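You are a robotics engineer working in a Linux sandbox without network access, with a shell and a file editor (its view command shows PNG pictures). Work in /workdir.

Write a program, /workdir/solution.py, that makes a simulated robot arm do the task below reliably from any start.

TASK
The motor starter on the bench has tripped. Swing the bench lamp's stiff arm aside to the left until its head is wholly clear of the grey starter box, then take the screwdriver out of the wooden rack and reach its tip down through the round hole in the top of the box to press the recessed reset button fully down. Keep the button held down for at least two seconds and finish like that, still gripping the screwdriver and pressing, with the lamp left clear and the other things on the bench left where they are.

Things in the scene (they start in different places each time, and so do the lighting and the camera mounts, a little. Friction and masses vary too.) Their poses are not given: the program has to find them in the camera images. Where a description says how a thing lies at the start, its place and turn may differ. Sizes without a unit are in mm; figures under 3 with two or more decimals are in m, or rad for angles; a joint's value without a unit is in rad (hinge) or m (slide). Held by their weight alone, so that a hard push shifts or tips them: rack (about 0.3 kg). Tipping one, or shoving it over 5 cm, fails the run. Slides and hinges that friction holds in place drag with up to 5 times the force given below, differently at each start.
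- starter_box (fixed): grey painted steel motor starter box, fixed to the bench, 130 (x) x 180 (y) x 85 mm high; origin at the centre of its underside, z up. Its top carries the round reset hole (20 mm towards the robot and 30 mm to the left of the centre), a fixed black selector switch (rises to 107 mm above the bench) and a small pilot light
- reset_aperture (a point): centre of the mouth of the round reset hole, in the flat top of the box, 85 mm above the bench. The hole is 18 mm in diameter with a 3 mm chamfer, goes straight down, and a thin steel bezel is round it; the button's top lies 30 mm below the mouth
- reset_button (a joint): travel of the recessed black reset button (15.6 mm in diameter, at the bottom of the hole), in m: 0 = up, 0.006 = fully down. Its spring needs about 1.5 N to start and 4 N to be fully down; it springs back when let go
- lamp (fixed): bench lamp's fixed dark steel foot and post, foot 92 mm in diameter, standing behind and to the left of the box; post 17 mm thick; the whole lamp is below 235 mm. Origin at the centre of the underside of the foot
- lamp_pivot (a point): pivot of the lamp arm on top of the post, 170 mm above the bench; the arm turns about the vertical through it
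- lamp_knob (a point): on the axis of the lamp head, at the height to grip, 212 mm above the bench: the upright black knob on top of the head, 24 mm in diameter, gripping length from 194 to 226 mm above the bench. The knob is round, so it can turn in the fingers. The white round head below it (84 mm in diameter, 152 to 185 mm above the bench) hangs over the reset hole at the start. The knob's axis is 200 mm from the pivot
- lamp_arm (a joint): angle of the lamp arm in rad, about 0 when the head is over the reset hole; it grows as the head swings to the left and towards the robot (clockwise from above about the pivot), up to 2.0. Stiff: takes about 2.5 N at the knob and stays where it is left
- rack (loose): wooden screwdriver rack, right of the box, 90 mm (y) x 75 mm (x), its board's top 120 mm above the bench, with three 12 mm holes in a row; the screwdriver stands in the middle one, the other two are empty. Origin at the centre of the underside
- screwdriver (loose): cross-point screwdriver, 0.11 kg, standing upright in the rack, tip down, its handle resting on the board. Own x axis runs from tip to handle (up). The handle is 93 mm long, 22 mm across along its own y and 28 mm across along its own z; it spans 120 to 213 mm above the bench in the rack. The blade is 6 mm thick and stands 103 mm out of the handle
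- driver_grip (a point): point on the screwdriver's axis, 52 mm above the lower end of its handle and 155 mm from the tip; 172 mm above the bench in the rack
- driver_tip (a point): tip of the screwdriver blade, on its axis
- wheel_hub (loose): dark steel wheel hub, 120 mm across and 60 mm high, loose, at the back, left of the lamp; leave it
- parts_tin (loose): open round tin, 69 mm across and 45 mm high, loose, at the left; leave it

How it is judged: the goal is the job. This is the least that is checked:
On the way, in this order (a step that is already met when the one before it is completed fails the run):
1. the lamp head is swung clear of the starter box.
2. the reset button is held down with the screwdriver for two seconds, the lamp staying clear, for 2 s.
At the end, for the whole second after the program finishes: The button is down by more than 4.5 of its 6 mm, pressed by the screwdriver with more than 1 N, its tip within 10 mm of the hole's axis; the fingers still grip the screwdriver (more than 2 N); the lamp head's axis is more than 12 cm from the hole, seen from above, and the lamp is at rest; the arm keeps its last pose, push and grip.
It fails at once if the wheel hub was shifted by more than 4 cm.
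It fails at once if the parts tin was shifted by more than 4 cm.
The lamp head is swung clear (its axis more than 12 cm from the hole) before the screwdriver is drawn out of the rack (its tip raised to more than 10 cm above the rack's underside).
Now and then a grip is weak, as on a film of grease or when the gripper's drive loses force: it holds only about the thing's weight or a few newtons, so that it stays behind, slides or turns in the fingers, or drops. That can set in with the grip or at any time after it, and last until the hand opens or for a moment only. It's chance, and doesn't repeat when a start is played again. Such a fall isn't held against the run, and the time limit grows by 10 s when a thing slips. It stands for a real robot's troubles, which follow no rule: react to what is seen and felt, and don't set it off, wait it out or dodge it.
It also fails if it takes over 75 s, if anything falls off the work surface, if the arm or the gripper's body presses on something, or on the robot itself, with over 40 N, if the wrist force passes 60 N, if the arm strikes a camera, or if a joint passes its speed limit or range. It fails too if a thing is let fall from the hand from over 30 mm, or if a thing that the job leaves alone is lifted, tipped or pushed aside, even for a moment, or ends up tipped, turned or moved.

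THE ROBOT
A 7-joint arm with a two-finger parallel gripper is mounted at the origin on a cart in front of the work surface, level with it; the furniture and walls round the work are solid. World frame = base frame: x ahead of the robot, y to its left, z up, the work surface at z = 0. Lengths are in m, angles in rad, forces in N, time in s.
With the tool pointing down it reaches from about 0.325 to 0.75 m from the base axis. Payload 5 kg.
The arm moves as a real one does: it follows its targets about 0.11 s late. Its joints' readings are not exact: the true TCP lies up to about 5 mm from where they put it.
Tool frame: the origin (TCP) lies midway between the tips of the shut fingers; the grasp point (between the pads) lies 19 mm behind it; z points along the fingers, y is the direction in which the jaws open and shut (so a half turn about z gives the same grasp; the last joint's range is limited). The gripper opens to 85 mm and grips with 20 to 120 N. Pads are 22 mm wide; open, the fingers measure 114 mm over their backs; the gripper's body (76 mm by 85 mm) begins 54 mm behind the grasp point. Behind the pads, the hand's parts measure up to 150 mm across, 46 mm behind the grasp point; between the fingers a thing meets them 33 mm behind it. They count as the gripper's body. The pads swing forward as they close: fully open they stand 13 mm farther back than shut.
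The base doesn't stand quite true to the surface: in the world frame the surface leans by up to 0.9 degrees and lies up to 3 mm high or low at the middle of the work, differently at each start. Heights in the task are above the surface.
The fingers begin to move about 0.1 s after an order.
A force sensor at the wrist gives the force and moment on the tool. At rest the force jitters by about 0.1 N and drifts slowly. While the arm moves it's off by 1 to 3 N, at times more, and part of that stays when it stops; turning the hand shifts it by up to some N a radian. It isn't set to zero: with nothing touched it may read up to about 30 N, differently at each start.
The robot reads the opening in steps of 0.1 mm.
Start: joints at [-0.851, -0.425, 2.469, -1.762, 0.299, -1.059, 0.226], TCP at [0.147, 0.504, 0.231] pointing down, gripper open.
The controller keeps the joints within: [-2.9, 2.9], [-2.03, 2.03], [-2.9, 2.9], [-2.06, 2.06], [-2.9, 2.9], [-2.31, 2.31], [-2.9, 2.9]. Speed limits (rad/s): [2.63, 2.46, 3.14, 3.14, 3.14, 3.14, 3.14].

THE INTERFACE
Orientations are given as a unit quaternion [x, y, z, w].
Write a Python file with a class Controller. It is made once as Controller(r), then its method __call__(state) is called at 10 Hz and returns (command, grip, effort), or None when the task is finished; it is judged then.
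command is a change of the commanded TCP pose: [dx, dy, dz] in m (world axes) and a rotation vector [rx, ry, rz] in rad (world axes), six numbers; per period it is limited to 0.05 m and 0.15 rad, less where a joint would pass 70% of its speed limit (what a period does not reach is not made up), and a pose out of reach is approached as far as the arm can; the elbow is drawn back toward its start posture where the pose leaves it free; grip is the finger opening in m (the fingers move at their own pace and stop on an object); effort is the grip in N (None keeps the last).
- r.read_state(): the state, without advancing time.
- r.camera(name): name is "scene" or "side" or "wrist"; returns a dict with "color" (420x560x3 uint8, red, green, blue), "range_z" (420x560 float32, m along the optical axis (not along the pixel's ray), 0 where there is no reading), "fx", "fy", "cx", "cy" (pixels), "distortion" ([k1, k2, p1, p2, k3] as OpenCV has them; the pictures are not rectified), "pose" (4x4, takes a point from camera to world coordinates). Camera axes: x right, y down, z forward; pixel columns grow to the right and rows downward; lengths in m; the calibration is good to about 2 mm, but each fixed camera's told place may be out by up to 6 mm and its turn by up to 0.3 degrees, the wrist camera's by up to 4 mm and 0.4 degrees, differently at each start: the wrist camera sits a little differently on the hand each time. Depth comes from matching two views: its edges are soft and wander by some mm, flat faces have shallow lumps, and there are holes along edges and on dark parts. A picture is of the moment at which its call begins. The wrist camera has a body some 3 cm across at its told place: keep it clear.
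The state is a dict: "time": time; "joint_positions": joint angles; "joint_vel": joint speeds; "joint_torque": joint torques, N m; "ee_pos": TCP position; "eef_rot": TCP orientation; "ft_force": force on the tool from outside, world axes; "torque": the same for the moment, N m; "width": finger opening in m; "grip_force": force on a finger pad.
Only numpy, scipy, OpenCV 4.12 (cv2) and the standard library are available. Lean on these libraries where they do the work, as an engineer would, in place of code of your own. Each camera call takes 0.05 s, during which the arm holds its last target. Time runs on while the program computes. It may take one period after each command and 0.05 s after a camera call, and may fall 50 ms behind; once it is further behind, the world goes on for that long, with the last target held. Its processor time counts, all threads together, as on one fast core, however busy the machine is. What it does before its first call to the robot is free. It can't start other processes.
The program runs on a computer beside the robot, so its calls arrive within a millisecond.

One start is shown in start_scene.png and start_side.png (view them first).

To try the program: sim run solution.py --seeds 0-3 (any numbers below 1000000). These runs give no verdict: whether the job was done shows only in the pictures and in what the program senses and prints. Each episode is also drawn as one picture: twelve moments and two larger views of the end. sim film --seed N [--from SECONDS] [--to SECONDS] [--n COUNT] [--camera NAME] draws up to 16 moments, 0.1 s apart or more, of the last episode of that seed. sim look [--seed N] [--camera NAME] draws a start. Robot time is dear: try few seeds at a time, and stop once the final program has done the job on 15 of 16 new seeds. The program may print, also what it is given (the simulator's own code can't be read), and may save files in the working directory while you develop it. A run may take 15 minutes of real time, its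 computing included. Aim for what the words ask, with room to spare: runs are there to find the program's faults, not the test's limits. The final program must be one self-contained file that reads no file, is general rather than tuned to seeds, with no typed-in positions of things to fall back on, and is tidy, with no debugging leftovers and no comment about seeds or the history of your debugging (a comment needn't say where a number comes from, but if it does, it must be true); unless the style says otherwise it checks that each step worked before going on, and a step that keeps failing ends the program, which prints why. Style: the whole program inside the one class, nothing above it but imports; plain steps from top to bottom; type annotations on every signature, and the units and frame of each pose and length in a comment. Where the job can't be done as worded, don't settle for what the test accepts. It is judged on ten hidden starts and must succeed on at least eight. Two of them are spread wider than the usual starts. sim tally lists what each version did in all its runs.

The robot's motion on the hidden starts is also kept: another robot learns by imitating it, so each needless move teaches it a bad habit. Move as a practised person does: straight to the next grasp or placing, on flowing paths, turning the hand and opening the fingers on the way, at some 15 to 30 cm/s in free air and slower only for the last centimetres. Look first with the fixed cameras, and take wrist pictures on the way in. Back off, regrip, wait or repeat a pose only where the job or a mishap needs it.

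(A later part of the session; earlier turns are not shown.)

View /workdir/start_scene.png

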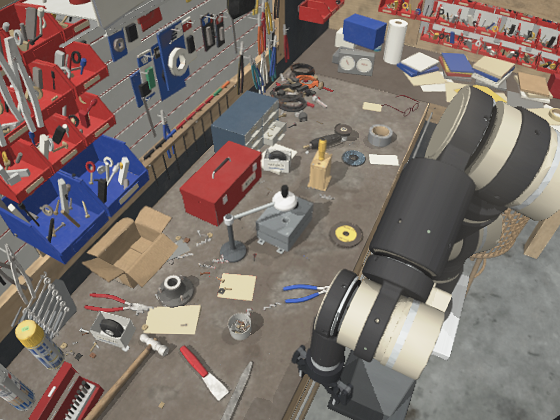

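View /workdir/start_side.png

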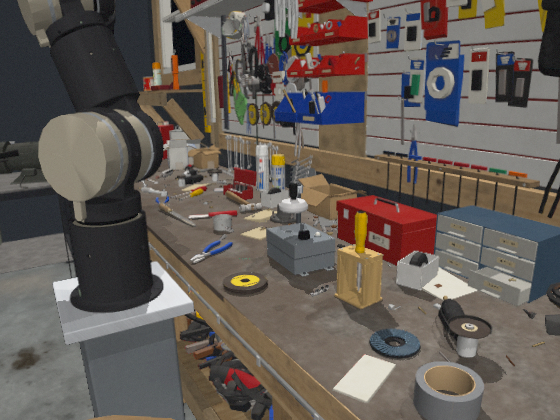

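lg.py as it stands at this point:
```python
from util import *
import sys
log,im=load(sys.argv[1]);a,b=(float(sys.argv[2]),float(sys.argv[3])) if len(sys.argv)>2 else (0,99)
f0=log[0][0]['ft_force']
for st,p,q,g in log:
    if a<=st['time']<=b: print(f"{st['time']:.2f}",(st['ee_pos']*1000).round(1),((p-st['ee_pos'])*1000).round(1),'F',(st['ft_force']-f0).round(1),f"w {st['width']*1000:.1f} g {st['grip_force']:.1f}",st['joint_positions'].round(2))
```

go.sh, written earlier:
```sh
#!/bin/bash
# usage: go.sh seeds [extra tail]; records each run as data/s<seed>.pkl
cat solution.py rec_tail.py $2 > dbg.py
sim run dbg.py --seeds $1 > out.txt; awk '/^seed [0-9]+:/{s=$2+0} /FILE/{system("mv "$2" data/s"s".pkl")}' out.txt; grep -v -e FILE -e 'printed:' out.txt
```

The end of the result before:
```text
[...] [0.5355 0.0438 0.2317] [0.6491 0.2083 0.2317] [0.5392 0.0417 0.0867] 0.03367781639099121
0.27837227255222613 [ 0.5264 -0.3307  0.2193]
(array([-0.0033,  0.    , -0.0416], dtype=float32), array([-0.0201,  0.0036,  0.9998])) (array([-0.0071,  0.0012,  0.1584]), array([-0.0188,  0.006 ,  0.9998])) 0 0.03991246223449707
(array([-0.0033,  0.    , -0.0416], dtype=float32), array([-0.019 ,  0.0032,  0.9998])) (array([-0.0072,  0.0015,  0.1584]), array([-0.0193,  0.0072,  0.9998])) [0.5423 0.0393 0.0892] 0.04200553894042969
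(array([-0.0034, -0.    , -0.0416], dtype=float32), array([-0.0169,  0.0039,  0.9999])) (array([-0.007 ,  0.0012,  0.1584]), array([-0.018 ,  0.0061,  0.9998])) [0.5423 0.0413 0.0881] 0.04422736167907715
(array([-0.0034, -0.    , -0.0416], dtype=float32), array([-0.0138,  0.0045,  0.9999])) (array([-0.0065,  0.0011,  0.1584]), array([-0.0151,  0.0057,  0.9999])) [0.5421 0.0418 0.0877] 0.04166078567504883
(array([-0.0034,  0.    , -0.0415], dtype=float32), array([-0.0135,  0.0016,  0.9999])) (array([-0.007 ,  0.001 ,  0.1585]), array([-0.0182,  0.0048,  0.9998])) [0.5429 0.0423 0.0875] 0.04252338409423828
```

```bash
cd /workdir; ./go.sh 0-3
```

```text
seed 0: ran (18.45 s)
  peaks (forces smoothed over 0.04 s; joint_speed as a share of its limit): {'wrist_N': 18.07, 'joint_speed': 0.56}
    DBG coarse [ 0.4786 -0.0947  0.23  ] 0.9681269253186898 [ 0.499  -0.4476  0.217 ] [ 0.0018 -0.0009  0.    ]
    DBG box 0.054004138183980026 0.13013701203350342 0.18054047946057175
    DBG knob [ 0.4886 -0.0997  0.2338] [0.5994 0.0668 0.2338] [ 0.4804 -0.1058  0.088 ]
    DBG swing 0.983545635432556 0.8200000000000002 [ 0.0029 -0.0013  0.0011] 0.04374378610239709 0.15796288981644993
    DBG cap [ 0.5078 -0.4398  0.2175] [3.1416 0.0758 0.3154] 0.021168 79.44949865341187 [-1.2857  0.904   1.3566 -1.3269 -0.9067 -1.6278 -0.3538]
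    DBG lifted (array([-0.003 , -0.0001, -0.0422], dtype=float32), array([0.0768, 0.0015, 0.997 ]))
    DBG tip [ 0.0126 -0.0013  0.157 ] [ 0.0797 -0.0045  0.9968] hole [ 0.4821 -0.1063  0.0897]
    DBG tip [ 0.012  -0.0015  0.157 ] [ 0.0755 -0.0066  0.9971] hole [ 0.4824 -0.1047  0.089 ]
    DBG end 0.03540013387852814 [-1.0182  0.2633 15.6903] 0.021168 80.11140704154968 (array([-0.0031, -0.0002, -0.0422], dtype=float32), array([0.0744, 0.0011, 0.9972])) [-1.1944  0.4466  1.5846 -1.9705 -0.4665 -1.2928  0.2498]
    Done: the lamp is clear and the button is held down.
seed 1: ran (18.55 s)
  peaks (forces smoothed over 0.04 s; joint_speed as a share of its limit): {'wrist_N': 20.38, 'joint_speed': 0.56}
    DBG coarse [0.5324 0.0559 0.23  ] 0.9303644742730086 [ 0.5247 -0.3391  0.217 ] [0.0009 0.0031 0.    ]
    DBG box 0.05448076911769855 0.1278652990624915 0.17991949075572658
    DBG knob [0.5353 0.0434 0.2316] [0.6493 0.2078 0.2316] [0.5414 0.0415 0.0867]
    DBG swing 0.9642755973158501 0.8000000000000002 [ 0.0028 -0.0017  0.0011] 0.04164372501470485 0.15767512645295742
    DBG cap [ 0.5262 -0.3305  0.2192] [3.1416 0.     0.2915] 0.021168 79.85268831253052 [-1.3167  0.7621  1.4148 -1.6371 -0.767  -1.4148 -0.1033]
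    DBG lifted (array([-0.0012, -0.0003, -0.0422], dtype=float32), array([-0.0112,  0.0016,  0.9999]))
    DBG tip [-0.0035  0.0003  0.1579] [-0.0123  0.0025  0.9999] hole [0.5429 0.0403 0.0885]
    DBG tip [-0.0035 -0.0001  0.1579] [-0.012   0.0009  0.9999] hole [0.542  0.0413 0.0879]
    DBG end 0.037237787553049684 [-2.1861  0.2349 15.0119] 0.021168 80.19610047340393 (array([-0.0011, -0.0001, -0.0422], dtype=float32), array([-0.0109,  0.    ,  0.9999])) [-0.8832  0.5281  1.5569 -1.9    -0.5601 -1.2694  0.5553]
    Done: the lamp is clear and the button is held down.
seed 2: ran (18.75 s)
  peaks (forces smoothed over 0.04 s; joint_speed as a share of its limit): {'wrist_N': 14.53, 'joint_speed': 0.56}
    DBG coarse [0.5035 0.0395 0.23  ] 0.8154171264855358 [ 0.5404 -0.3958  0.217 ] [ 0.0027 -0.0001  0.    ]
    DBG box -0.08592382993615302 0.12955780326013439 0.18011085652837658
    DBG knob [0.5115 0.0238 0.2303] [0.6448 0.1729 0.2303] [0.5103 0.0198 0.085 ]
    DBG swing 0.8412858192133671 0.8200000000000002 [-0.0001  0.0001  0.0013] 0.04714150142095453 0.16272498335696767
    DBG cap [ 0.544  -0.3967  0.2126] [ 3.1416  0.0253 -0.0276] 0.021168 78.05460691452026 [-1.2348  0.89    1.3448 -1.3558 -0.863  -1.5594  0.0533]
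    DBG lifted (array([-0.0017, -0.0007, -0.0429], dtype=float32), array([0.0242, 0.0001, 0.9997]))
    DBG tip [0.0026 0.0019 0.157 ] [0.0224 0.0122 0.9997] hole [0.5119 0.0181 0.0857]
    DBG tip [0.0028 0.0019 0.157 ] [0.0233 0.0118 0.9997] hole [0.5115 0.0188 0.0855]
    DBG end 0.03577262647850413 [-1.2818 -0.3511 15.9057] 0.021168 79.97960686683655 (array([-0.0019, -0.0005, -0.043 ], dtype=float32), array([0.0278, 0.0001, 0.9996])) [-0.9738  0.4672  1.5815 -1.9623 -0.473  -1.2347  0.8065]
    Done: the lamp is clear and the button is held down.
seed 3: ran (18.25 s)
  peaks (forces smoothed over 0.04 s; joint_speed as a share of its limit): {'wrist_N': 12.92, 'joint_speed': 0.56}
    DBG coarse [0.4931 0.0074 0.23  ] 0.7152915574499125 [ 0.3359 -0.3539  0.217 ] [-0.0006  0.0005  0.    ]
    DBG box -0.1026970842717446 0.12769453572771 0.18095469351929022
    DBG knob [0.4957 0.     0.2306] [0.6425 0.1359 0.2306] [ 0.52   -0.0103  0.0863]
    DBG swing 0.7468562029802007 0.7200000000000001 [ 0.0014 -0.0019  0.    ] 0.041489288977900614 0.1583755582189292
    DBG cap [ 0.347  -0.3388  0.2149] [ 3.1416  0.     -0.2067] 0.021168 77.9332959651947 [-1.4964  0.3323  1.1056 -2.0357 -0.3602 -0.9819  0.0001]
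    DBG lifted (array([-0.0005,  0.0001, -0.0432], dtype=float32), array([0.0085, 0.0011, 1.    ]))
    DBG tip [ 0.0017 -0.0007  0.1568] [ 0.012  -0.003   0.9999] hole [ 0.52   -0.0121  0.0878]
    DBG tip [ 0.0021 -0.0007  0.1568] [ 0.0136 -0.0039  0.9999] hole [ 0.52   -0.0105  0.0867]
    DBG end 0.036483916565568875 [-0.9388 -0.1473 14.6884] 0.021168 79.81191158294678 (array([-0.0008, -0.    , -0.0432], dtype=float32), array([0.0084, 0.0009, 1.    ])) [-1.0115  0.4814  1.5777 -1.9517 -0.5029 -1.2485  0.9499]
    Done: the lamp is clear and the button is held down.
seed 0 drawn, picture: /workdir/pics/film_18_0.png
seed 1 drawn, picture: /workdir/pics/film_18_1.png
seed 2 drawn, picture: /workdir/pics/film_18_2.png
seed 3 drawn, picture: /workdir/pics/film_18_3.png
4 run
```

View /workdir/pics/film_18_0.png

```bash
cd /workdir; python3 lg.py 0 | cut -c1-135 | head -165
```

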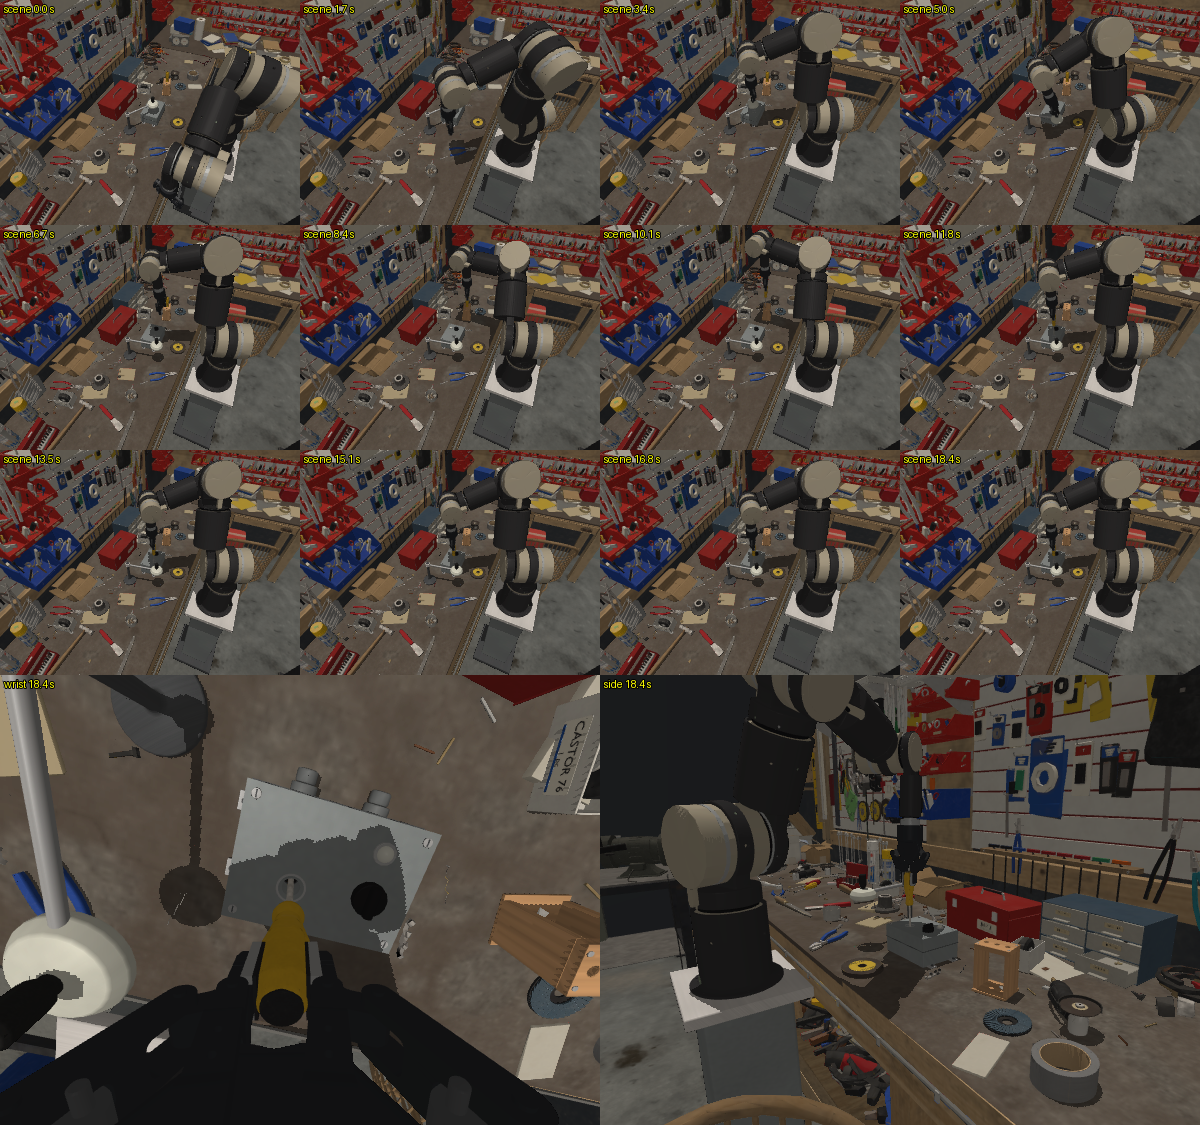

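```text
0.00 [147.  503.8 231.2] [ 5.9 -6.4  2.4] F [0. 0. 0.] w 85.3 g 0.0 [-0.85 -0.42  2.47 -1.76  0.3  -1.06  0.23]
0.25 [147.8 503.  231.3] [ 17.1 -18.5   7.1] F [-0.4  1.  -0.3] w 85.3 g 0.0 [-0.85 -0.42  2.47 -1.76  0.3  -1.06  0.23]
0.35 [154.6 496.2 232.6] [ 28.7 -31.2  12.8] F [-0.6  2.9  0.8] w 85.0 g 0.0 [-0.84 -0.41  2.45 -1.78  0.3  -1.06  0.26]
0.45 [167.4 483.  237.1] [ 35.1 -38.5  15.7] F [0.2 1.  0.8] w 85.0 g 0.0 [-0.83 -0.39  2.41 -1.81  0.29 -1.06  0.3 ]
0.55 [184.4 464.9 244.4] [ 37.2 -40.8  15.9] F [-0.1  1.  -2.1] w 85.0 g 0.0 [-0.81 -0.35  2.36 -1.84  0.27 -1.07  0.34]
0.65 [202.5 445.6 253. ] [ 38.  -41.5  15.1] F [-0.3  1.8  0. ] w 85.0 g 0.0 [-0.79 -0.29  2.3  -1.88  0.24 -1.08  0.39]
0.75 [221.1 425.8 261.3] [ 38.1 -41.8  14.8] F [-2.2 -1.6  1.1] w 85.0 g 0.0 [-0.76 -0.24  2.23 -1.91  0.21 -1.09  0.43]
0.85 [240.4 405.4 268.9] [ 37.7 -41.6  14.9] F [ 0.7 -1.8  0.1] w 85.0 g 0.0 [-0.71 -0.18  2.14 -1.94  0.16 -1.11  0.48]
0.95 [258.7 385.4 276.1] [ 38.1 -41.8  15.3] F [ 0.1 -1.6 -1.1] w 85.0 g 0.0 [-0.63 -0.11  2.01 -1.95  0.12 -1.14  0.51]
1.05 [272.6 367.6 281.6] [ 41.8 -43.5  16.9] F [ 1.2 -0.5  0.2] w 85.0 g 0.0 [-0.55 -0.08  1.84 -1.95  0.11 -1.16  0.5 ]
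1.15 [286.3 351.  288.2] [ 44.9 -45.5  17.3] F [ 1.1  0.1 -0.3] w 85.0 g 0.0 [-0.53 -0.1   1.74 -1.94  0.14 -1.18  0.47]
1.25 [307.  330.6 296.8] [ 35.6 -48.   10.5] F [0.2 0.  0.1] w 85.0 g 0.0 [-0.58 -0.14  1.7  -1.93  0.15 -1.2   0.45]
1.35 [328.3 307.2 304.4] [ 24.1 -51.5   1.8] F [ 0.6  1.4 -1.7] w 85.0 g 0.0 [-0.63 -0.17  1.67 -1.91  0.16 -1.22  0.41]
1.45 [343.3 282.3 307. ] [ 19.2 -53.7  -2.1] F [ 1.4 -1.9  0.2] w 85.0 g 0.0 [-0.66 -0.18  1.62 -1.91  0.17 -1.23  0.34]
1.55 [352.9 256.6 306. ] [ 19.3 -54.9  -2.4] F [0.8 0.4 0.3] w 85.0 g 0.0 [-0.68 -0.18  1.57 -1.92  0.18 -1.23  0.26]
1.65 [361.4 231.2 304.6] [ 20.3 -56.   -2.3] F [1.3 0.4 1.3] w 85.0 g 0.0 [-0.71 -0.19  1.53 -1.94  0.19 -1.23  0.17]
1.75 [370.4 205.6 303.4] [ 20.6 -56.8  -2.4] F [ 0.8  0.6 -0.5] w 85.0 g 0.0 [-0.75 -0.19  1.51 -1.94  0.19 -1.24  0.1 ]
1.85 [379.8 179.4 302.4] [ 20.6 -56.8  -2.5] F [ 1.8 -1.  -0.8] w 85.0 g 0.0 [-0.8  -0.18  1.49 -1.95  0.19 -1.24  0.03]
1.95 [389.5 152.8 301.3] [ 20.4 -56.6  -2.6] F [ 2.7 -0.6 -0.9] w 85.0 g 0.0 [-0.86 -0.17  1.49 -1.95  0.17 -1.24 -0.03]
2.05 [399.1 126.  300.1] [ 20.3 -56.2  -2.6] F [ 2.9 -0.1  0.3] w 85.0 g 0.0 [-0.92 -0.16  1.49 -1.95  0.16 -1.24 -0.09]
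2.15 [408.2  98.3 298.7] [ 20.6 -55.3  -2.4] F [-0.1  0.6 -1. ] w 85.0 g 0.0 [-0.98 -0.14  1.5  -1.95  0.13 -1.25 -0.14]
2.25 [417.9  70.4 298. ] [ 20.5 -54.4  -2.9] F [ 1.7 -0.8  1.1] w 85.0 g 0.0 [-1.02 -0.11  1.51 -1.95  0.09 -1.25 -0.17]
2.35 [427.   44.8 296.6] [ 20.9 -55.4  -2.7] F [ 1.  -0.2 -0.9] w 85.0 g 0.0 [-1.05 -0.06  1.51 -1.94  0.04 -1.27 -0.19]
2.45 [436.2  19.4 294.9] [ 20.5 -54.7  -2.2] F [ 0.7  0.7 -0.7] w 85.0 g 0.0 [-1.08 -0.    1.51 -1.93 -0.01 -1.28 -0.21]
2.55 [445.6  -6.5 293.4] [ 18.5 -49.1  -1.7] F [ 0.7 -0.5 -0.2] w 85.0 g 0.0 [-1.11  0.05  1.52 -1.91 -0.07 -1.3  -0.22]
2.65 [454.3 -30.8 291.8] [ 15.7 -40.8  -0.9] F [ 1.5 -1.   0.1] w 85.0 g 0.0 [-1.13  0.11  1.52 -1.89 -0.13 -1.33 -0.23]
2.75 [461.7 -50.8 289.7] [ 11.8 -30.8  -7.1] F [ 1.9  0.3 -1.6] w 85.0 g 0.0 [-1.15  0.17  1.53 -1.87 -0.18 -1.35 -0.23]
2.85 [467.8 -66.3 287.1] [  7.6 -20.2 -17.9] F [ 1.6 -1.9  1. ] w 85.0 g 0.0 [-1.17  0.21  1.53 -1.86 -0.22 -1.36 -0.24]
2.95 [472.  -78.1 281.1] [  5.7 -10.7 -26.2] F [ 1.6 -0.9  1.1] w 85.0 g 0.0 [-1.17  0.24  1.54 -1.86 -0.26 -1.36 -0.23]
3.10 [474.2 -84.2 267.2] [  5.8  -7.3 -26. ] F [1.1 0.4 0.3] w 85.0 g 0.0 [-1.17  0.27  1.54 -1.89 -0.3  -1.34 -0.21]
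3.20 [478.2 -86.4 257.9] [  4.6  -7.8 -29.8] F [ 0.6 -0.8  0.1] w 72.8 g 0.0 [-1.16  0.29  1.54 -1.91 -0.33 -1.31 -0.19]
3.30 [480.6 -89.6 245.4] [  4.7  -7.5 -30. ] F [ 1.  -1.  -0.4] w 58.6 g 0.0 [-1.15  0.31  1.53 -1.93 -0.36 -1.29 -0.18]
3.40 [482.9 -92.6 231.5] [  4.   -6.6 -24.8] F [ 0.2 -1.1  0.5] w 55.0 g 0.0 [-1.14  0.34  1.51 -1.95 -0.39 -1.26 -0.17]
3.50 [484.8 -94.9 217.9] [  2.9  -5.3 -15.8] F [ 1.5 -0.1 -1.4] w 55.0 g 0.0 [-1.14  0.37  1.5  -1.97 -0.42 -1.24 -0.16]
3.60 [486.  -96.6 207.9] [ 1.6 -3.2 -5.9] F [ 0.3 -0.3 -1.7] w 55.0 g 0.0 [-1.13  0.39  1.49 -1.98 -0.44 -1.22 -0.15]
3.70 [486.8 -98.3 203.3] [-0.8 -1.  -1.5] F [ 0.8 -0.8 -0.6] w 55.0 g 0.0 [-1.13  0.41  1.48 -1.98 -0.45 -1.21 -0.15]
3.80 [487.2 -98.6 203.4] [-6.3  2.6 -1.6] F [ 1.1 -0.7 -0.2] w 41.8 g 0.0 [-1.13  0.4   1.48 -1.99 -0.45 -1.21 -0.14]
3.90 [486.4 -98.8 204.7] [-13.1   8.1  -2.9] F [ 3.2 -2.2 -3.6] w 28.4 g 1.4 [-1.12  0.4   1.48 -1.99 -0.45 -1.21 -0.13]
4.00 [481.4 -96.9 205.3] [-17.5  13.5  -3.3] F [ 4.7 -1.5 -0.9] w 28.0 g 1.9 [-1.11  0.39  1.47 -1.99 -0.44 -1.22 -0.11]
4.10 [473.8 -91.5 205.3] [-20.3  17.5  -3.3] F [ 4.8 -4.9 -0.1] w 28.0 g 2.4 [-1.09  0.38  1.46 -1.99 -0.44 -1.24 -0.07]
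4.20 [464.3 -84.2 205.4] [-21.7  21.2  -3.3] F [ 4.  -6.9 -0.6] w 28.0 g 2.7 [-1.06  0.38  1.45 -2.   -0.42 -1.26 -0.02]
4.30 [454.  -74.9 205.7] [-21.7  24.6  -3.5] F [ 2.4 -7.4 -2.5] w 28.0 g 2.8 [-1.02  0.37  1.44 -2.   -0.41 -1.28  0.05]
4.40 [443.  -63.7 205.8] [-20.2  27.2  -3.4] F [ 1.6 -5.4  0.9] w 28.0 g 2.7 [-0.99  0.37  1.43 -2.   -0.4  -1.31  0.11]
4.50 [432.6 -50.9 206. ] [-17.8  28.7  -3.5] F [ 1.  -7.1 -0.9] w 28.0 g 2.8 [-0.95  0.37  1.41 -2.   -0.38 -1.34  0.18]
4.60 [423.2 -37.1 206. ] [-14.9  28.9  -3.4] F [ 0.7 -7.   2.2] w 28.0 g 2.9 [-0.91  0.38  1.4  -1.99 -0.36 -1.36  0.25]
4.70 [415.1 -22.6 205.8] [-11.8  27.5  -3.2] F [-0.3 -8.6  3.7] w 28.0 g 2.8 [-0.87  0.39  1.39 -1.98 -0.34 -1.38  0.32]
4.80 [408.6  -8.3 205.7] [-8.7 24.7 -3. ] F [-0.4 -7.3  3. ] w 28.0 g 2.6 [-0.84  0.39  1.39 -1.97 -0.32 -1.4   0.39]
4.90 [403.7   4.9 205.6] [-5.9 20.5 -2.9] F [ 1.2 -7.   3.9] w 28.0 g 2.5 [-0.82  0.4   1.38 -1.97 -0.3  -1.4   0.44]
5.00 [400.2  16.2 205.6] [-3.6 15.  -2.9] F [ 1.2 -6.7  3.3] w 28.0 g 2.4 [-0.79  0.4   1.37 -1.96 -0.29 -1.41  0.49]
5.10 [398.   25.1 205.7] [-1.7  8.2 -3. ] F [-0.4 -5.3  1.6] w 28.0 g 2.2 [-0.78  0.4   1.37 -1.96 -0.27 -1.41  0.52]
5.20 [396.7  30.8 205.8] [-0.4  2.5 -3.1] F [ 1.8 -5.8  0.1] w 28.0 g 2.0 [-0.77  0.4   1.36 -1.95 -0.27 -1.41  0.54]
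5.30 [396.3  33.2 205.6] [-0.   0.2  6.8] F [ 1.6 -5.2  3.1] w 28.0 g 2.0 [-0.77  0.4   1.36 -1.95 -0.26 -1.41  0.55]
5.40 [396.1  34.5 206. ] [ 0.2 -0.9 25.1] F [ 1.  -0.6 -2. ] w 41.3 g 0.0 [-0.77  0.4   1.36 -1.95 -0.26 -1.41  0.55]
5.50 [394.9  34.9 213.6] [ 1.1 -1.2 38.3] F [ 0.2 -2.  -1.6] w 56.1 g 0.0 [-0.77  0.39  1.37 -1.94 -0.24 -1.43  0.54]
5.60 [395.6  34.9 230.6] [ 0.5 -1.2 37.4] F [ 1.  -0.8 -0.4] w 70.4 g 0.0 [-0.79  0.37  1.38 -1.91 -0.21 -1.46  0.52]
5.70 [397.   33.7 251.6] [ 1.4 -8.2 28.9] F [ 1.4 -1.9  0.9] w 83.7 g 0.0 [-0.81  0.33  1.39 -1.87 -0.19 -1.5   0.5 ]
5.85 [398.6  32.  271.6] [  3.6 -22.5  16.5] F [ 1.7 -0.9 -0.6] w 85.0 g 0.0 [-0.83  0.29  1.41 -1.84 -0.16 -1.53  0.48]
5.95 [398.5  26.6 278.3] [  8.6 -40.2  11.8] F [ 2.2 -0.2  0.1] w 85.0 g 0.0 [-0.86  0.27  1.42 -1.84 -0.15 -1.54  0.46]
6.05 [402.1  10.6 285.3] [ 10.9 -51.9   3.9] F [ 1.6 -0.5  0.2] w 85.0 g 0.0 [-0.91  0.25  1.43 -1.83 -0.14 -1.54  0.42]
6.15 [406.7 -13.2 289.4] [ 12.2 -56.2  -0.6] F [ 0.3 -0.3  0.8] w 85.0 g 0.0 [-0.97  0.23  1.44 -1.83 -0.15 -1.54  0.38]
6.25 [412.3 -41.1 289.9] [ 12.4 -56.5  -1.5] F [-0.2 -2.1  0.1] w 85.0 g 0.0 [-1.03  0.24  1.44 -1.83 -0.17 -1.53  0.34]
6.35 [417.8 -69.  289. ] [ 12.7 -56.7  -1.1] F [ 0.4 -2.   0.6] w 85.0 g 0.0 [-1.09  0.25  1.45 -1.82 -0.19 -1.53  0.31]
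6.45 [423.4 -96.4 288. ] [ 12.8 -57.2  -0.7] F [ 1.  -0.8 -1. ] w 85.0 g 0.0 [-1.14  0.27  1.45 -1.81 -0.22 -1.52  0.28]
6.55 [ 429.8 -123.5  287.2] [ 12.4 -57.9  -0.5] F [-0.6 -2.9 -1. ] w 85.0 g 0.0 [-1.19  0.29  1.46 -1.8  -0.26 -1.52  0.25]
6.65 [ 435.5 -150.9  286.8] [ 12.5 -58.1  -0.7] F [ 2.6 -1.8 -0.6] w 85.0 g 0.0 [-1.23  0.32  1.47 -1.78 -0.29 -1.53  0.23]
6.75 [ 441.3 -178.3  286.4] [ 12.6 -58.2  -0.8] F [ 1.3 -2.  -0.2] w 85.0 g 0.0 [-1.27  0.36  1.48 -1.75 -0.33 -1.54  0.21]
6.85 [ 447.1 -205.8  285.8] [ 12.6 -58.3  -0.8] F [ 2.9 -1.7  1.2] w 85.0 g 0.0 [-1.31  0.4   1.49 -1.72 -0.38 -1.56  0.19]
6.95 [ 452.9 -233.3  285.2] [ 12.7 -58.4  -0.7] F [ 0.9 -1.4  0.5] w 85.0 g 0.0 [-1.33  0.44  1.49 -1.69 -0.42 -1.58  0.17]
7.05 [ 458.8 -260.5  284.5] [ 12.6 -58.6  -0.6] F [ 1.3 -2.4  0.7] w 85.0 g 0.0 [-1.35  0.49  1.49 -1.64 -0.47 -1.6   0.15]
7.15 [ 465.  -287.4  284.2] [ 12.3 -59.   -0.7] F [2.4 0.  1.8] w 85.0 g 0.0 [-1.36  0.53  1.49 -1.6  -0.52 -1.62  0.12]
7.25 [ 470.9 -314.8  283.7] [ 12.4 -59.   -0.7] F [ 0.7 -0.6 -1.5] w 85.0 g 0.0 [-1.37  0.58  1.48 -1.54 -0.57 -1.65  0.09]
7.35 [ 476.4 -342.9  283.6] [ 11.8 -54.5  -0.9] F [ 2.6 -1.7  0.9] w 85.0 g 0.0 [-1.37  0.63  1.48 -1.48 -0.62 -1.68  0.06]
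7.50 [ 482.1 -373.2  279.4] [ 10.  -42.9   2.5] F [ 1.   0.1 -1.3] w 85.0 g 0.0 [-1.36  0.69  1.47 -1.39 -0.68 -1.72  0.01]
7.60 [ 485.7 -394.   281.9] [  8.6 -35.1  -6.4] F [ 1.2 -1.2 -0.8] w 85.0 g 0.0 [-1.34  0.73  1.47 -1.33 -0.73 -1.76 -0.06]
7.70 [ 490.7 -412.3  281.9] [  5.2 -22.8 -18.7] F [ 1.1 -1.2 -0.3] w 85.0 g 0.0 [-1.33  0.76  1.47 -1.26 -0.78 -1.8  -0.16]
7.80 [ 494.8 -423.1  273.4] [  3.  -11.4 -25.4] F [ 2.6 -0.9  0.6] w 85.0 g 0.0 [-1.32  0.8   1.48 -1.24 -0.83 -1.81 -0.25]
7.95 [ 496.4 -429.   257.2] [  3.   -5.6 -24.2] F [ 0.6 -0.9  0.3] w 85.0 g 0.0 [-1.32  0.83  1.48 -1.24 -0.85 -1.8  -0.32]
8.05 [ 498.1 -431.4  248.7] [  3.   -4.1 -29.6] F [ 1.2 -0.2 -0.7] w 72.8 g 0.0 [-1.32  0.84  1.47 -1.26 -0.86 -1.77 -0.34]
8.15 [ 498.6 -434.6  238.4] [  3.9  -2.4 -32.3] F [-0.  -1.8  0. ] w 58.6 g 0.0 [-1.32  0.84  1.45 -1.28 -0.87 -1.75 -0.34]
8.25 [ 500.  -436.5  224.8] [  4.   -2.  -31.9] F [ 1.5 -1.9 -0.1] w 50.1 g 0.0 [-1.32  0.86  1.44 -1.3  -0.88 -1.72 -0.34]
8.35 [ 502.  -436.7  208.9] [  3.3  -2.7 -27.8] F [ 0.2 -2.4  0.6] w 50.0 g 0.0 [-1.31  0.87  1.42 -1.31 -0.89 -1.7  -0.34]
8.45 [ 503.8 -436.8  193.4] [  2.3  -3.2 -19.7] F [-0.1 -1.3 -0.1] w 50.0 g 0.0 [-1.3   0.89  1.41 -1.32 -0.9  -1.67 -0.34]
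8.55 [ 505.2 -437.2  180.8] [ 1.3 -3.1 -9.3] F [ 1.6 -1.4 -1. ] w 50.0 g 0.0 [-1.3   0.91  1.39 -1.33 -0.91 -1.66 -0.34]
8.65 [ 506.  -437.8  173.6] [ 0.4 -2.  -2.2] F [ 1.1 -2.2 -1.5] w 50.0 g 0.0 [-1.3   0.92  1.38 -1.33 -0.92 -1.64 -0.34]
8.75 [ 506.3 -438.9  172.3] [ 0.1 -1.  -0.9] F [ 1.7 -0.8 -0.3] w 50.0 g 0.0 [-1.29  0.92  1.37 -1.33 -0.92 -1.64 -0.35]
8.85 [ 506.5 -439.7  173.9] [-0.1 -0.1 -2.5] F [ 0.8 -0.6 -0.8] w 36.7 g 0.0 [-1.29  0.91  1.37 -1.33 -0.91 -1.63 -0.35]
8.95 [ 506.8 -440.2  175.6] [-0.4  0.4 -4.2] F [0.4 0.  3.9] w 21.8 g 8.9 [-1.29  0.91  1.36 -1.33 -0.91 -1.63 -0.35]
9.05 [ 506.9 -440.3  175.7] [-0.3  0.3  5.8] F [ 1.4 -1.3 11.3] w 21.2 g 79.4 [-1.29  0.9   1.36 -1.33 -0.91 -1.63 -0.35]
9.15 [ 507.1 -440.   176. ] [-0.4 -0.  24.3] F [ 1.6 -1.1 -2.1] w 21.2 g 78.2 [-1.28  0.9   1.35 -1.32 -0.9  -1.63 -0.36]
9.25 [ 505.6 -439.5  182.2] [ 0.7 -0.5 40.5] F [ 1.2 -1.  -2.7] w 21.2 g 78.2 [-1.28  0.9   1.35 -1.31 -0.89 -1.64 -0.37]
9.35 [ 505.2 -440.2  199.2] [ 1.   0.1 45.8] F [ 1.7 -1.1 -2.6] w 21.2 g 78.1 [-1.28  0.88  1.36 -1.28 -0.88 -1.67 -0.38]
9.45 [ 506.  -440.9  223. ] [ 0.2  0.6 44.8] F [ 1.5 -0.8 -0.2] w 21.2 g 78.1 [-1.27  0.86  1.37 -1.23 -0.87 -1.71 -0.4 ]
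9.55 [ 506.6 -441.3  247.4] [-0.2  0.8 40.2] F [ 1.8 -1.  -2.2] w 21.2 g 78.1 [-1.26  0.84  1.38 -1.19 -0.86 -1.76 -0.42]
9.65 [ 506.7 -441.3  269.9] [-0.8  8.2 33.3] F [ 2.5 -2.3 -0.7] w 21.2 g 78.1 [-1.24  0.82  1.39 -1.13 -0.86 -1.81 -0.44]
9.80 [ 508.8 -437.8  290. ] [-3.5 20.6 22. ] F [ 1.8 -1.6 -0.8] w 21.2 g 78.1 [-1.23  0.81  1.4  -1.08 -0.86 -1.86 -0.45]
9.90 [ 507.2 -429.   295.7] [-3.7 35.2 18.3] F [-0.  -1.3 -2.1] w 21.2 g 78.1 [-1.23  0.8   1.41 -1.08 -0.84 -1.87 -0.44]
10.00 [ 506.3 -413.1  302.3] [-4.9 48.5  8.9] F [ 1.2 -0.3 -2. ] w 21.2 g 78.1 [-1.24  0.77  1.42 -1.12 -0.8  -1.86 -0.41]
10.10 [ 504.6 -391.3  307.3] [-5.6 55.8  2. ] F [ 2.5 -1.6 -1.2] w 21.2 g 78.1 [-1.25  0.72  1.43 -1.2  -0.75 -1.83 -0.36]
10.20 [ 501.1 -365.8  309.5] [-4.7 58.6 -1.4] F [ 0.6  0.3 -2.3] w 21.2 g 78.1 [-1.28  0.67  1.43 -1.29 -0.69 -1.78 -0.31]
10.30 [ 497.6 -339.4  310.8] [-3.9 60.  -3.1] F [ 1.2 -1.9 -0.5] w 21.2 g 78.1 [-1.3   0.62  1.45 -1.38 -0.64 -1.73 -0.26]
10.40 [ 495.1 -311.7  310.5] [-4.  60.2 -3.4] F [ 0.3 -0.3 -0.7] w 21.2 g 78.1 [-1.31  0.57  1.46 -1.45 -0.58 -1.69 -0.21]
10.50 [ 492.8 -283.6  309.2] [-4.2 59.9 -2.8] F [ 1.6 -1.8  0. ] w 21.2 g 78.1 [-1.31  0.52  1.48 -1.52 -0.54 -1.64 -0.16]
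10.60 [ 490.5 -255.5  307.7] [-4.3 59.8 -2.4] F [ 1.9 -1.9 -1.4] w 21.2 g 78.1 [-1.32  0.48  1.5  -1.58 -0.49 -1.61 -0.12]
10.70 [ 488.2 -227.6  306.5] [-4.2 58.1 -2.2] F [ 2.9 -2.1  0.6] w 21.2 g 78.1 [-1.32  0.44  1.53 -1.63 -0.45 -1.57 -0.08]
10.80 [ 485.8 -200.7  305.5] [-3.6 52.7 -2. ] F [-0.5 -3.1 -0.9] w 21.2 g 78.1 [-1.32  0.4   1.55 -1.68 -0.41 -1.54 -0.04]
10.90 [ 483.8 -175.2  304.9] [-1.6 43.8  0.3] F [ 2.3 -1.7 -1.8] w 21.2 g 78.1 [-1.31  0.36  1.58 -1.72 -0.37 -1.51  0.  ]
11.05 [ 482.7 -150.4  305.7] [-0.4 31.5  0.8] F [ 2.6 -1.  -0.9] w 21.2 g 78.1 [-1.3   0.33  1.6  -1.75 -0.34 -1.49  0.04]
11.15 [ 482.7 -136.6  305. ] [-0.2 23.5 -4.5] F [ 0.2 -1.1 -1.9] w 21.2 g 78.1 [-1.29  0.33  1.62 -1.75 -0.33 -1.49  0.07]
11.25 [ 483.5 -121.8  303.2] [ -0.9  10.9 -13.2] F [ 1.4  0.4 -0.6] w 21.2 g 78.1 [-1.28  0.33  1.63 -1.76 -0.32 -1.49  0.09]
11.35 [ 483.5 -113.7  298.1] [ -0.7   4.4 -19.1] F [ 0.6 -0.3 -0.7] w 21.2 g 78.1 [-1.28  0.33  1.64 -1.78 -0.32 -1.47  0.11]
11.50 [ 482.5 -111.7  287.3] [  0.1   3.7 -18.6] F [ 0.9 -1.2 -2.6] w 21.2 g 78.1 [-1.27  0.34  1.65 -1.81 -0.34 -1.45  0.13]
11.60 [ 483.1 -110.9  278.8] [ -0.6   4.4 -20.3] F [ 0.9 -1.1 -1. ] w 21.2 g 78.1 [-1.27  0.35  1.65 -1.83 -0.35 -1.43  0.15]
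11.70 [ 482.5 -109.7  268.8] [ -0.    4.2 -16.9] F [ 0.7 -1.8 -0.8] w 21.2 g 78.1 [-1.26  0.36  1.64 -1.86 -0.36 -1.41  0.17]
11.80 [ 482.3 -107.8  259.4] [ 0.1  2.1 -9.8] F [ 0.9 -1.  -1.4] w 21.2 g 78.1 [-1.25  0.37  1.64 -1.88 -0.38 -1.38  0.18]
11.90 [ 482.2 -105.8  253.1] [ 0.2  0.1 -5.7] F [ 1.7 -1.2 -2. ] w 21.2 g 78.1 [-1.24  0.38  1.63 -1.89 -0.39 -1.37  0.19]
12.00 [ 482.6 -105.3  250.7] [-0.2 -0.4 -5.5] F [ 1.5 -1.2 -1.8] w 21.2 g 78.1 [-1.24  0.38  1.63 -1.9  -0.39 -1.37  0.2 ]
12.10 [ 482.9 -106.1  249.2] [-0.5  0.4 -6.2] F [ 1.3 -1.  -1.6] w 21.2 g 78.1 [-1.24  0.39  1.63 -1.9  -0.39 -1.36  0.2 ]
12.20 [ 482.7 -106.8  247.3] [-0.3  1.1 -6.5] F [ 1.3 -1.3 -1. ] w 21.2 g 78.1 [-1.24  0.39  1.63 -1.91 -0.4  -1.36  0.2 ]
12.30 [ 482.7 -106.8  244.9] [-0.3  1.1 -6.3] F [ 0.9 -0.7 -1.5] w 21.2 g 78.1 [-1.23  0.39  1.63 -1.91 -0.4  -1.35  0.2 ]
12.40 [ 482.6 -106.4  242.4] [-0.2  0.8 -6. ] F [ 0.6 -0.7 -1.7] w 21.2 g 78.1 [-1.23  0.4   1.62 -1.92 -0.41 -1.35  0.21]
12.50 [ 482.6 -106.2  240. ] [-0.2  0.6 -5.8] F [ 1.3 -0.4 -1.4] w 21.2 g 78.1 [-1.23  0.4   1.62 -1.92 -0.41 -1.35  0.21]
12.60 [ 482.6 -106.2  237.8] [-0.2  0.5 -5.8] F [ 1.5 -0.4 -1. ] w 21.2 g 78.1 [-1.23  0.4   1.62 -1.92 -0.41 -1.34  0.21]
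12.70 [ 482.6 -106.2  235.7] [-0.2  0.6 -5.9] F [ 1.1 -1.4 -1.3] w 21.2 g 78.1 [-1.22  0.41  1.62 -1.93 -0.42 -1.34  0.22]
12.80 [ 482.6 -106.3  233.6] [-0.2  0.6 -5.9] F [ 1.1 -0.6 -1.4] w 21.2 g 78.1 [-1.22  0.41  1.61 -1.93 -0.42 -1.33  0.22]
12.90 [ 482.6 -106.3  231.3] [-0.2  0.6 -5.9] F [ 1.2 -0.9 -1.5] w 21.2 g 78.1 [-1.22  0.41  1.61 -1.94 -0.43 -1.33  0.22]
13.00 [ 482.6 -106.3  229.1] [-0.2  0.6 -5.9] F [ 1.4 -1.5 -1.3] w 21.2 g 78.1 [-1.22  0.42  1.61 -1.94 -0.43 -1.33  0.23]
13.10 [ 482.6 -106.2  226.9] [-0.2  0.6 -5.9] F [ 1.5 -0.5 -1.4] w 21.2 g 78.1 [-1.21  0.42  1.61 -1.94 -0.44 -1.32  0.23]
13.20 [ 482.6 -106.2  224.7] [-0.2  0.6 -4.9] F [ 1.1 -0.9 -1. ] w 21.2 g 78.1 [-1.21  0.42  1.6  -1.95 -0.44 -1.32  0.23]
13.30 [ 482.6 -106.2  222.6] [-0.2  0.5 -4. ] F [ 1.5 -1.2 -1.8] w 21.2 g 78.1 [-1.21  0.43  1.6  -1.95 -0.44 -1.31  0.23]
13.40 [ 482.6 -106.1  221.2] [-0.2  0.4 -3.8] F [ 1.1 -1.  -1.4] w 21.2 g 78.1 [-1.21  0.43  1.6  -1.95 -0.45 -1.31  0.24]
13.50 [ 482.7 -106.2  220.1] [-0.3  0.5 -3.9] F [ 0.8 -0.7 -1.4] w 21.2 g 78.1 [-1.21  0.43  1.6  -1.96 -0.45 -1.31  0.24]
13.60 [ 482.7 -106.3  219. ] [-0.3  0.7 -4. ] F [ 1.  -0.9 -1.6] w 21.2 g 78.1 [-1.2   0.43  1.6  -1.96 -0.45 -1.31  0.24]
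13.70 [ 482.6 -106.4  217.9] [-0.2  0.7 -4. ] F [ 1.2 -1.1 -1.4] w 21.2 g 78.1 [-1.2   0.44  1.59 -1.96 -0.45 -1.3   0.24]
13.80 [ 482.7 -106.3  216.6] [-0.3  0.7 -3.6] F [ 1.  -1.6  0.7] w 21.2 g 78.2 [-1.2   0.44  1.59 -1.96 -0.46 -1.3   0.24]
13.90 [ 482.7 -106.3  215.4] [-0.3  0.6 -3. ] F [ 1.  -1.6  1.1] w 21.2 g 78.3 [-1.2   0.44  1.59 -1.96 -0.46 -1.3   0.24]
14.00 [ 482.6 -106.2  214.6] [-0.3  0.6 -2.7] F [ 1.2 -1.4  1.7] w 21.2 g 78.4 [-1.2   0.44  1.59 -1.96 -0.46 -1.3   0.24]
14.10 [ 482.7 -106.3  214. ] [-0.3  0.6 -2.6] F [ 1.  -1.2  1.9] w 21.2 g 78.4 [-1.2   0.44  1.59 -1.97 -0.46 -1.3   0.25]
14.20 [ 482.6 -106.3  213.5] [-0.3  0.6 -2.6] F [ 1.1 -1.   1.9] w 21.2 g 78.4 [-1.2   0.44  1.59 -1.97 -0.46 -1.3   0.25]
14.30 [ 482.6 -106.3  213. ] [-0.3  0.6 -2.6] F [ 1.  -0.8  2.1] w 21.2 g 78.4 [-1.2   0.44  1.59 -1.97 -0.46 -1.3   0.25]
14.40 [ 482.6 -106.3  212.5] [-0.3  0.6 -2.5] F [ 1.2 -1.3  2.1] w 21.2 g 78.5 [-1.2   0.44  1.59 -1.97 -0.46 -1.3   0.25]
14.50 [ 482.6 -106.3  212. ] [-0.3  0.6 -2.4] F [ 1.2 -1.   2.6] w 21.2 g 78.4 [-1.2   0.44  1.59 -1.97 -0.46 -1.29  0.25]
14.60 [ 482.6 -106.3  211.5] [-0.2  0.6 -2.3] F [ 1.2 -1.2  2.6] w 21.2 g 78.4 [-1.2   0.45  1.59 -1.97 -0.46 -1.29  0.25]
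14.70 [ 482.7 -106.3  211.2] [-0.3  0.6 -2. ] F [ 1.  -1.   8.8] w 21.2 g 79.3 [-1.19  0.45  1.58 -1.97 -0.47 -1.29  0.25]
14.80 [ 482.8 -106.2  211.1] [-0.5  0.6 -1.9] F [ 0.3 -0.8 13.4] w 21.2 g 80.0 [-1.19  0.45  1.58 -1.97 -0.47 -1.29  0.25]
14.90 [ 482.9 -106.2  211.1] [-0.5  0.6 -1.8] F [ 0.2 -0.9 14. ] w 21.2 g 80.1 [-1.19  0.45  1.58 -1.97 -0.47 -1.29  0.25]
15.00 [ 482.9 -106.2  211.1] [-0.5  0.6 -1.8] F [ 0.2 -0.8 14. ] w 21.2 g 80.1 [-1.19  0.45  1.58 -1.97 -0.47 -1.29  0.25]
15.10 [ 482.9 -106.2  211.1] [-0.5  0.6 -1.8] F [ 0.3 -0.8 14.1] w 21.2 g 80.1 [-1.19  0.45  1.58 -1.97 -0.47 -1.29  0.25]
15.20 [ 482.9 -106.2  211.1] [-0.5  0.6 -1.8] F [ 0.1 -0.9 14. ] w 21.2 g 80.1 [-1.19  0.45  1.58 -1.97 -0.47 -1.29  0.25]
15.30 [ 482.9 -106.2  211.1] [-0.5  0.6 -1.8] F [ 0.3 -0.8 14. ] w 21.2 g 80.1 [-1.19  0.45  1.58 -1.97 -0.47 -1.29  0.25]
15.40 [ 482.9 -106.2  211.1] [-0.5  0.6 -1.8] F [ 0.2 -0.8 14.1] w 21.2 g 80.1 [-1.19  0.45  1.58 -1.97 -0.47 -1.29  0.25]
15.50 [ 482.9 -106.2  211.1] [-0.5  0.6 -1.7] F [ 0.3 -0.9 14. ] w 21.2 g 80.1 [-1.19  0.45  1.58 -1.97 -0.47 -1.29  0.25]
15.60 [ 482.9 -106.2  211.1] [-0.5  0.6 -1.7] F [ 0.2 -1.  14.1] w 21.2 g 80.1 [-1.19  0.45  1.58 -1.97 -0.47 -1.29  0.25]
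15.70 [ 482.9 -106.2  211.1] [-0.5  0.6 -1.7] F [ 0.2 -0.8 14.1] w 21.2 g 80.1 [-1.19  0.45  1.58 -1.97 -0.47 -1.29  0.25]
15.80 [ 482.9 -106.2  211.1] [-0.5  0.6 -1.7] F [ 0.2 -0.8 14. ] w 21.2 g 80.1 [-1.19  0.45  1.58 -1.97 -0.47 -1.29  0.25]
15.90 [ 482.9 -106.2  211.1] [-0.5  0.6 -1.7] F [ 0.3 -0.9 14. ] w 21.2 g 80.1 [-1.19  0.45  1.58 -1.97 -0.47 -1.29  0.25]
16.00 [ 482.9 -106.2  211.1] [-0.5  0.6 -1.7] F [ 0.3 -0.8 14.1] w 21.2 g 80.1 [-1.19  0.45  1.58 -1.97 -0.47 -1.29  0.25]
16.10 [ 482.9 -106.2  211.1] [-0.5  0.6 -1.7] F [ 0.3 -0.8 14.1] w 21.2 g 80.1 [-1.19  0.45  1.58 -1.97 -0.47 -1.29  0.25]
16.20 [ 482.9 -106.2  211.1] [-0.5  0.6 -1.6] F [ 0.2 -0.9 14. ] w 21.2 g 80.1 [-1.19  0.45  1.58 -1.97 -0.47 -1.29  0.25]
16.30 [ 482.9 -106.2  211.1] [-0.5  0.6 -1.6] F [ 0.3 -0.9 14. ] w 21.2 g 80.1 [-1.19  0.45  1.58 -1.97 -0.47 -1.29  0.25]
16.40 [ 482.9 -106.2  211.1] [-0.5  0.6 -1.6] F [ 0.1 -0.9 14. ] w 21.2 g 80.1 [-1.19  0.45  1.58 -1.97 -0.47 -1.29  0.25]
16.50 [ 482.9 -106.2  211.1] [-0.5  0.6 -1.6] F [ 0.2 -0.8 14. ] w 21.2 g 80.1 [-1.19  0.45  1.58 -1.97 -0.47 -1.29  0.25]
16.60 [ 482.9 -106.2  211.1] [-0.5  0.6 -1.6] F [ 0.2 -0.9 14.1] w 21.2 g 80.1 [-1.19  0.45  1.58 -1.97 -0.47 -1.29  0.25]
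16.70 [ 482.9 -106.2  211.1] [-0.5  0.6 -1.6] F [ 0.2 -0.8 14. ] w 21.2 g 80.1 [-1.19  0.45  1.58 -1.97 -0.47 -1.29  0.25]
16.80 [ 482.9 -106.2  211.1] [-0.5  0.6 -1.6] F [ 0.3 -0.8 14.2] w 21.2 g 80.1 [-1.19  0.45  1.58 -1.97 -0.47 -1.29  0.25]
16.90 [ 482.9 -106.2  211.1] [-0.5  0.6 -1.6] F [ 0.3 -0.8 14.1] w 21.2 g 80.1 [-1.19  0.45  1.58 -1.97 -0.47 -1.29  0.25]
```

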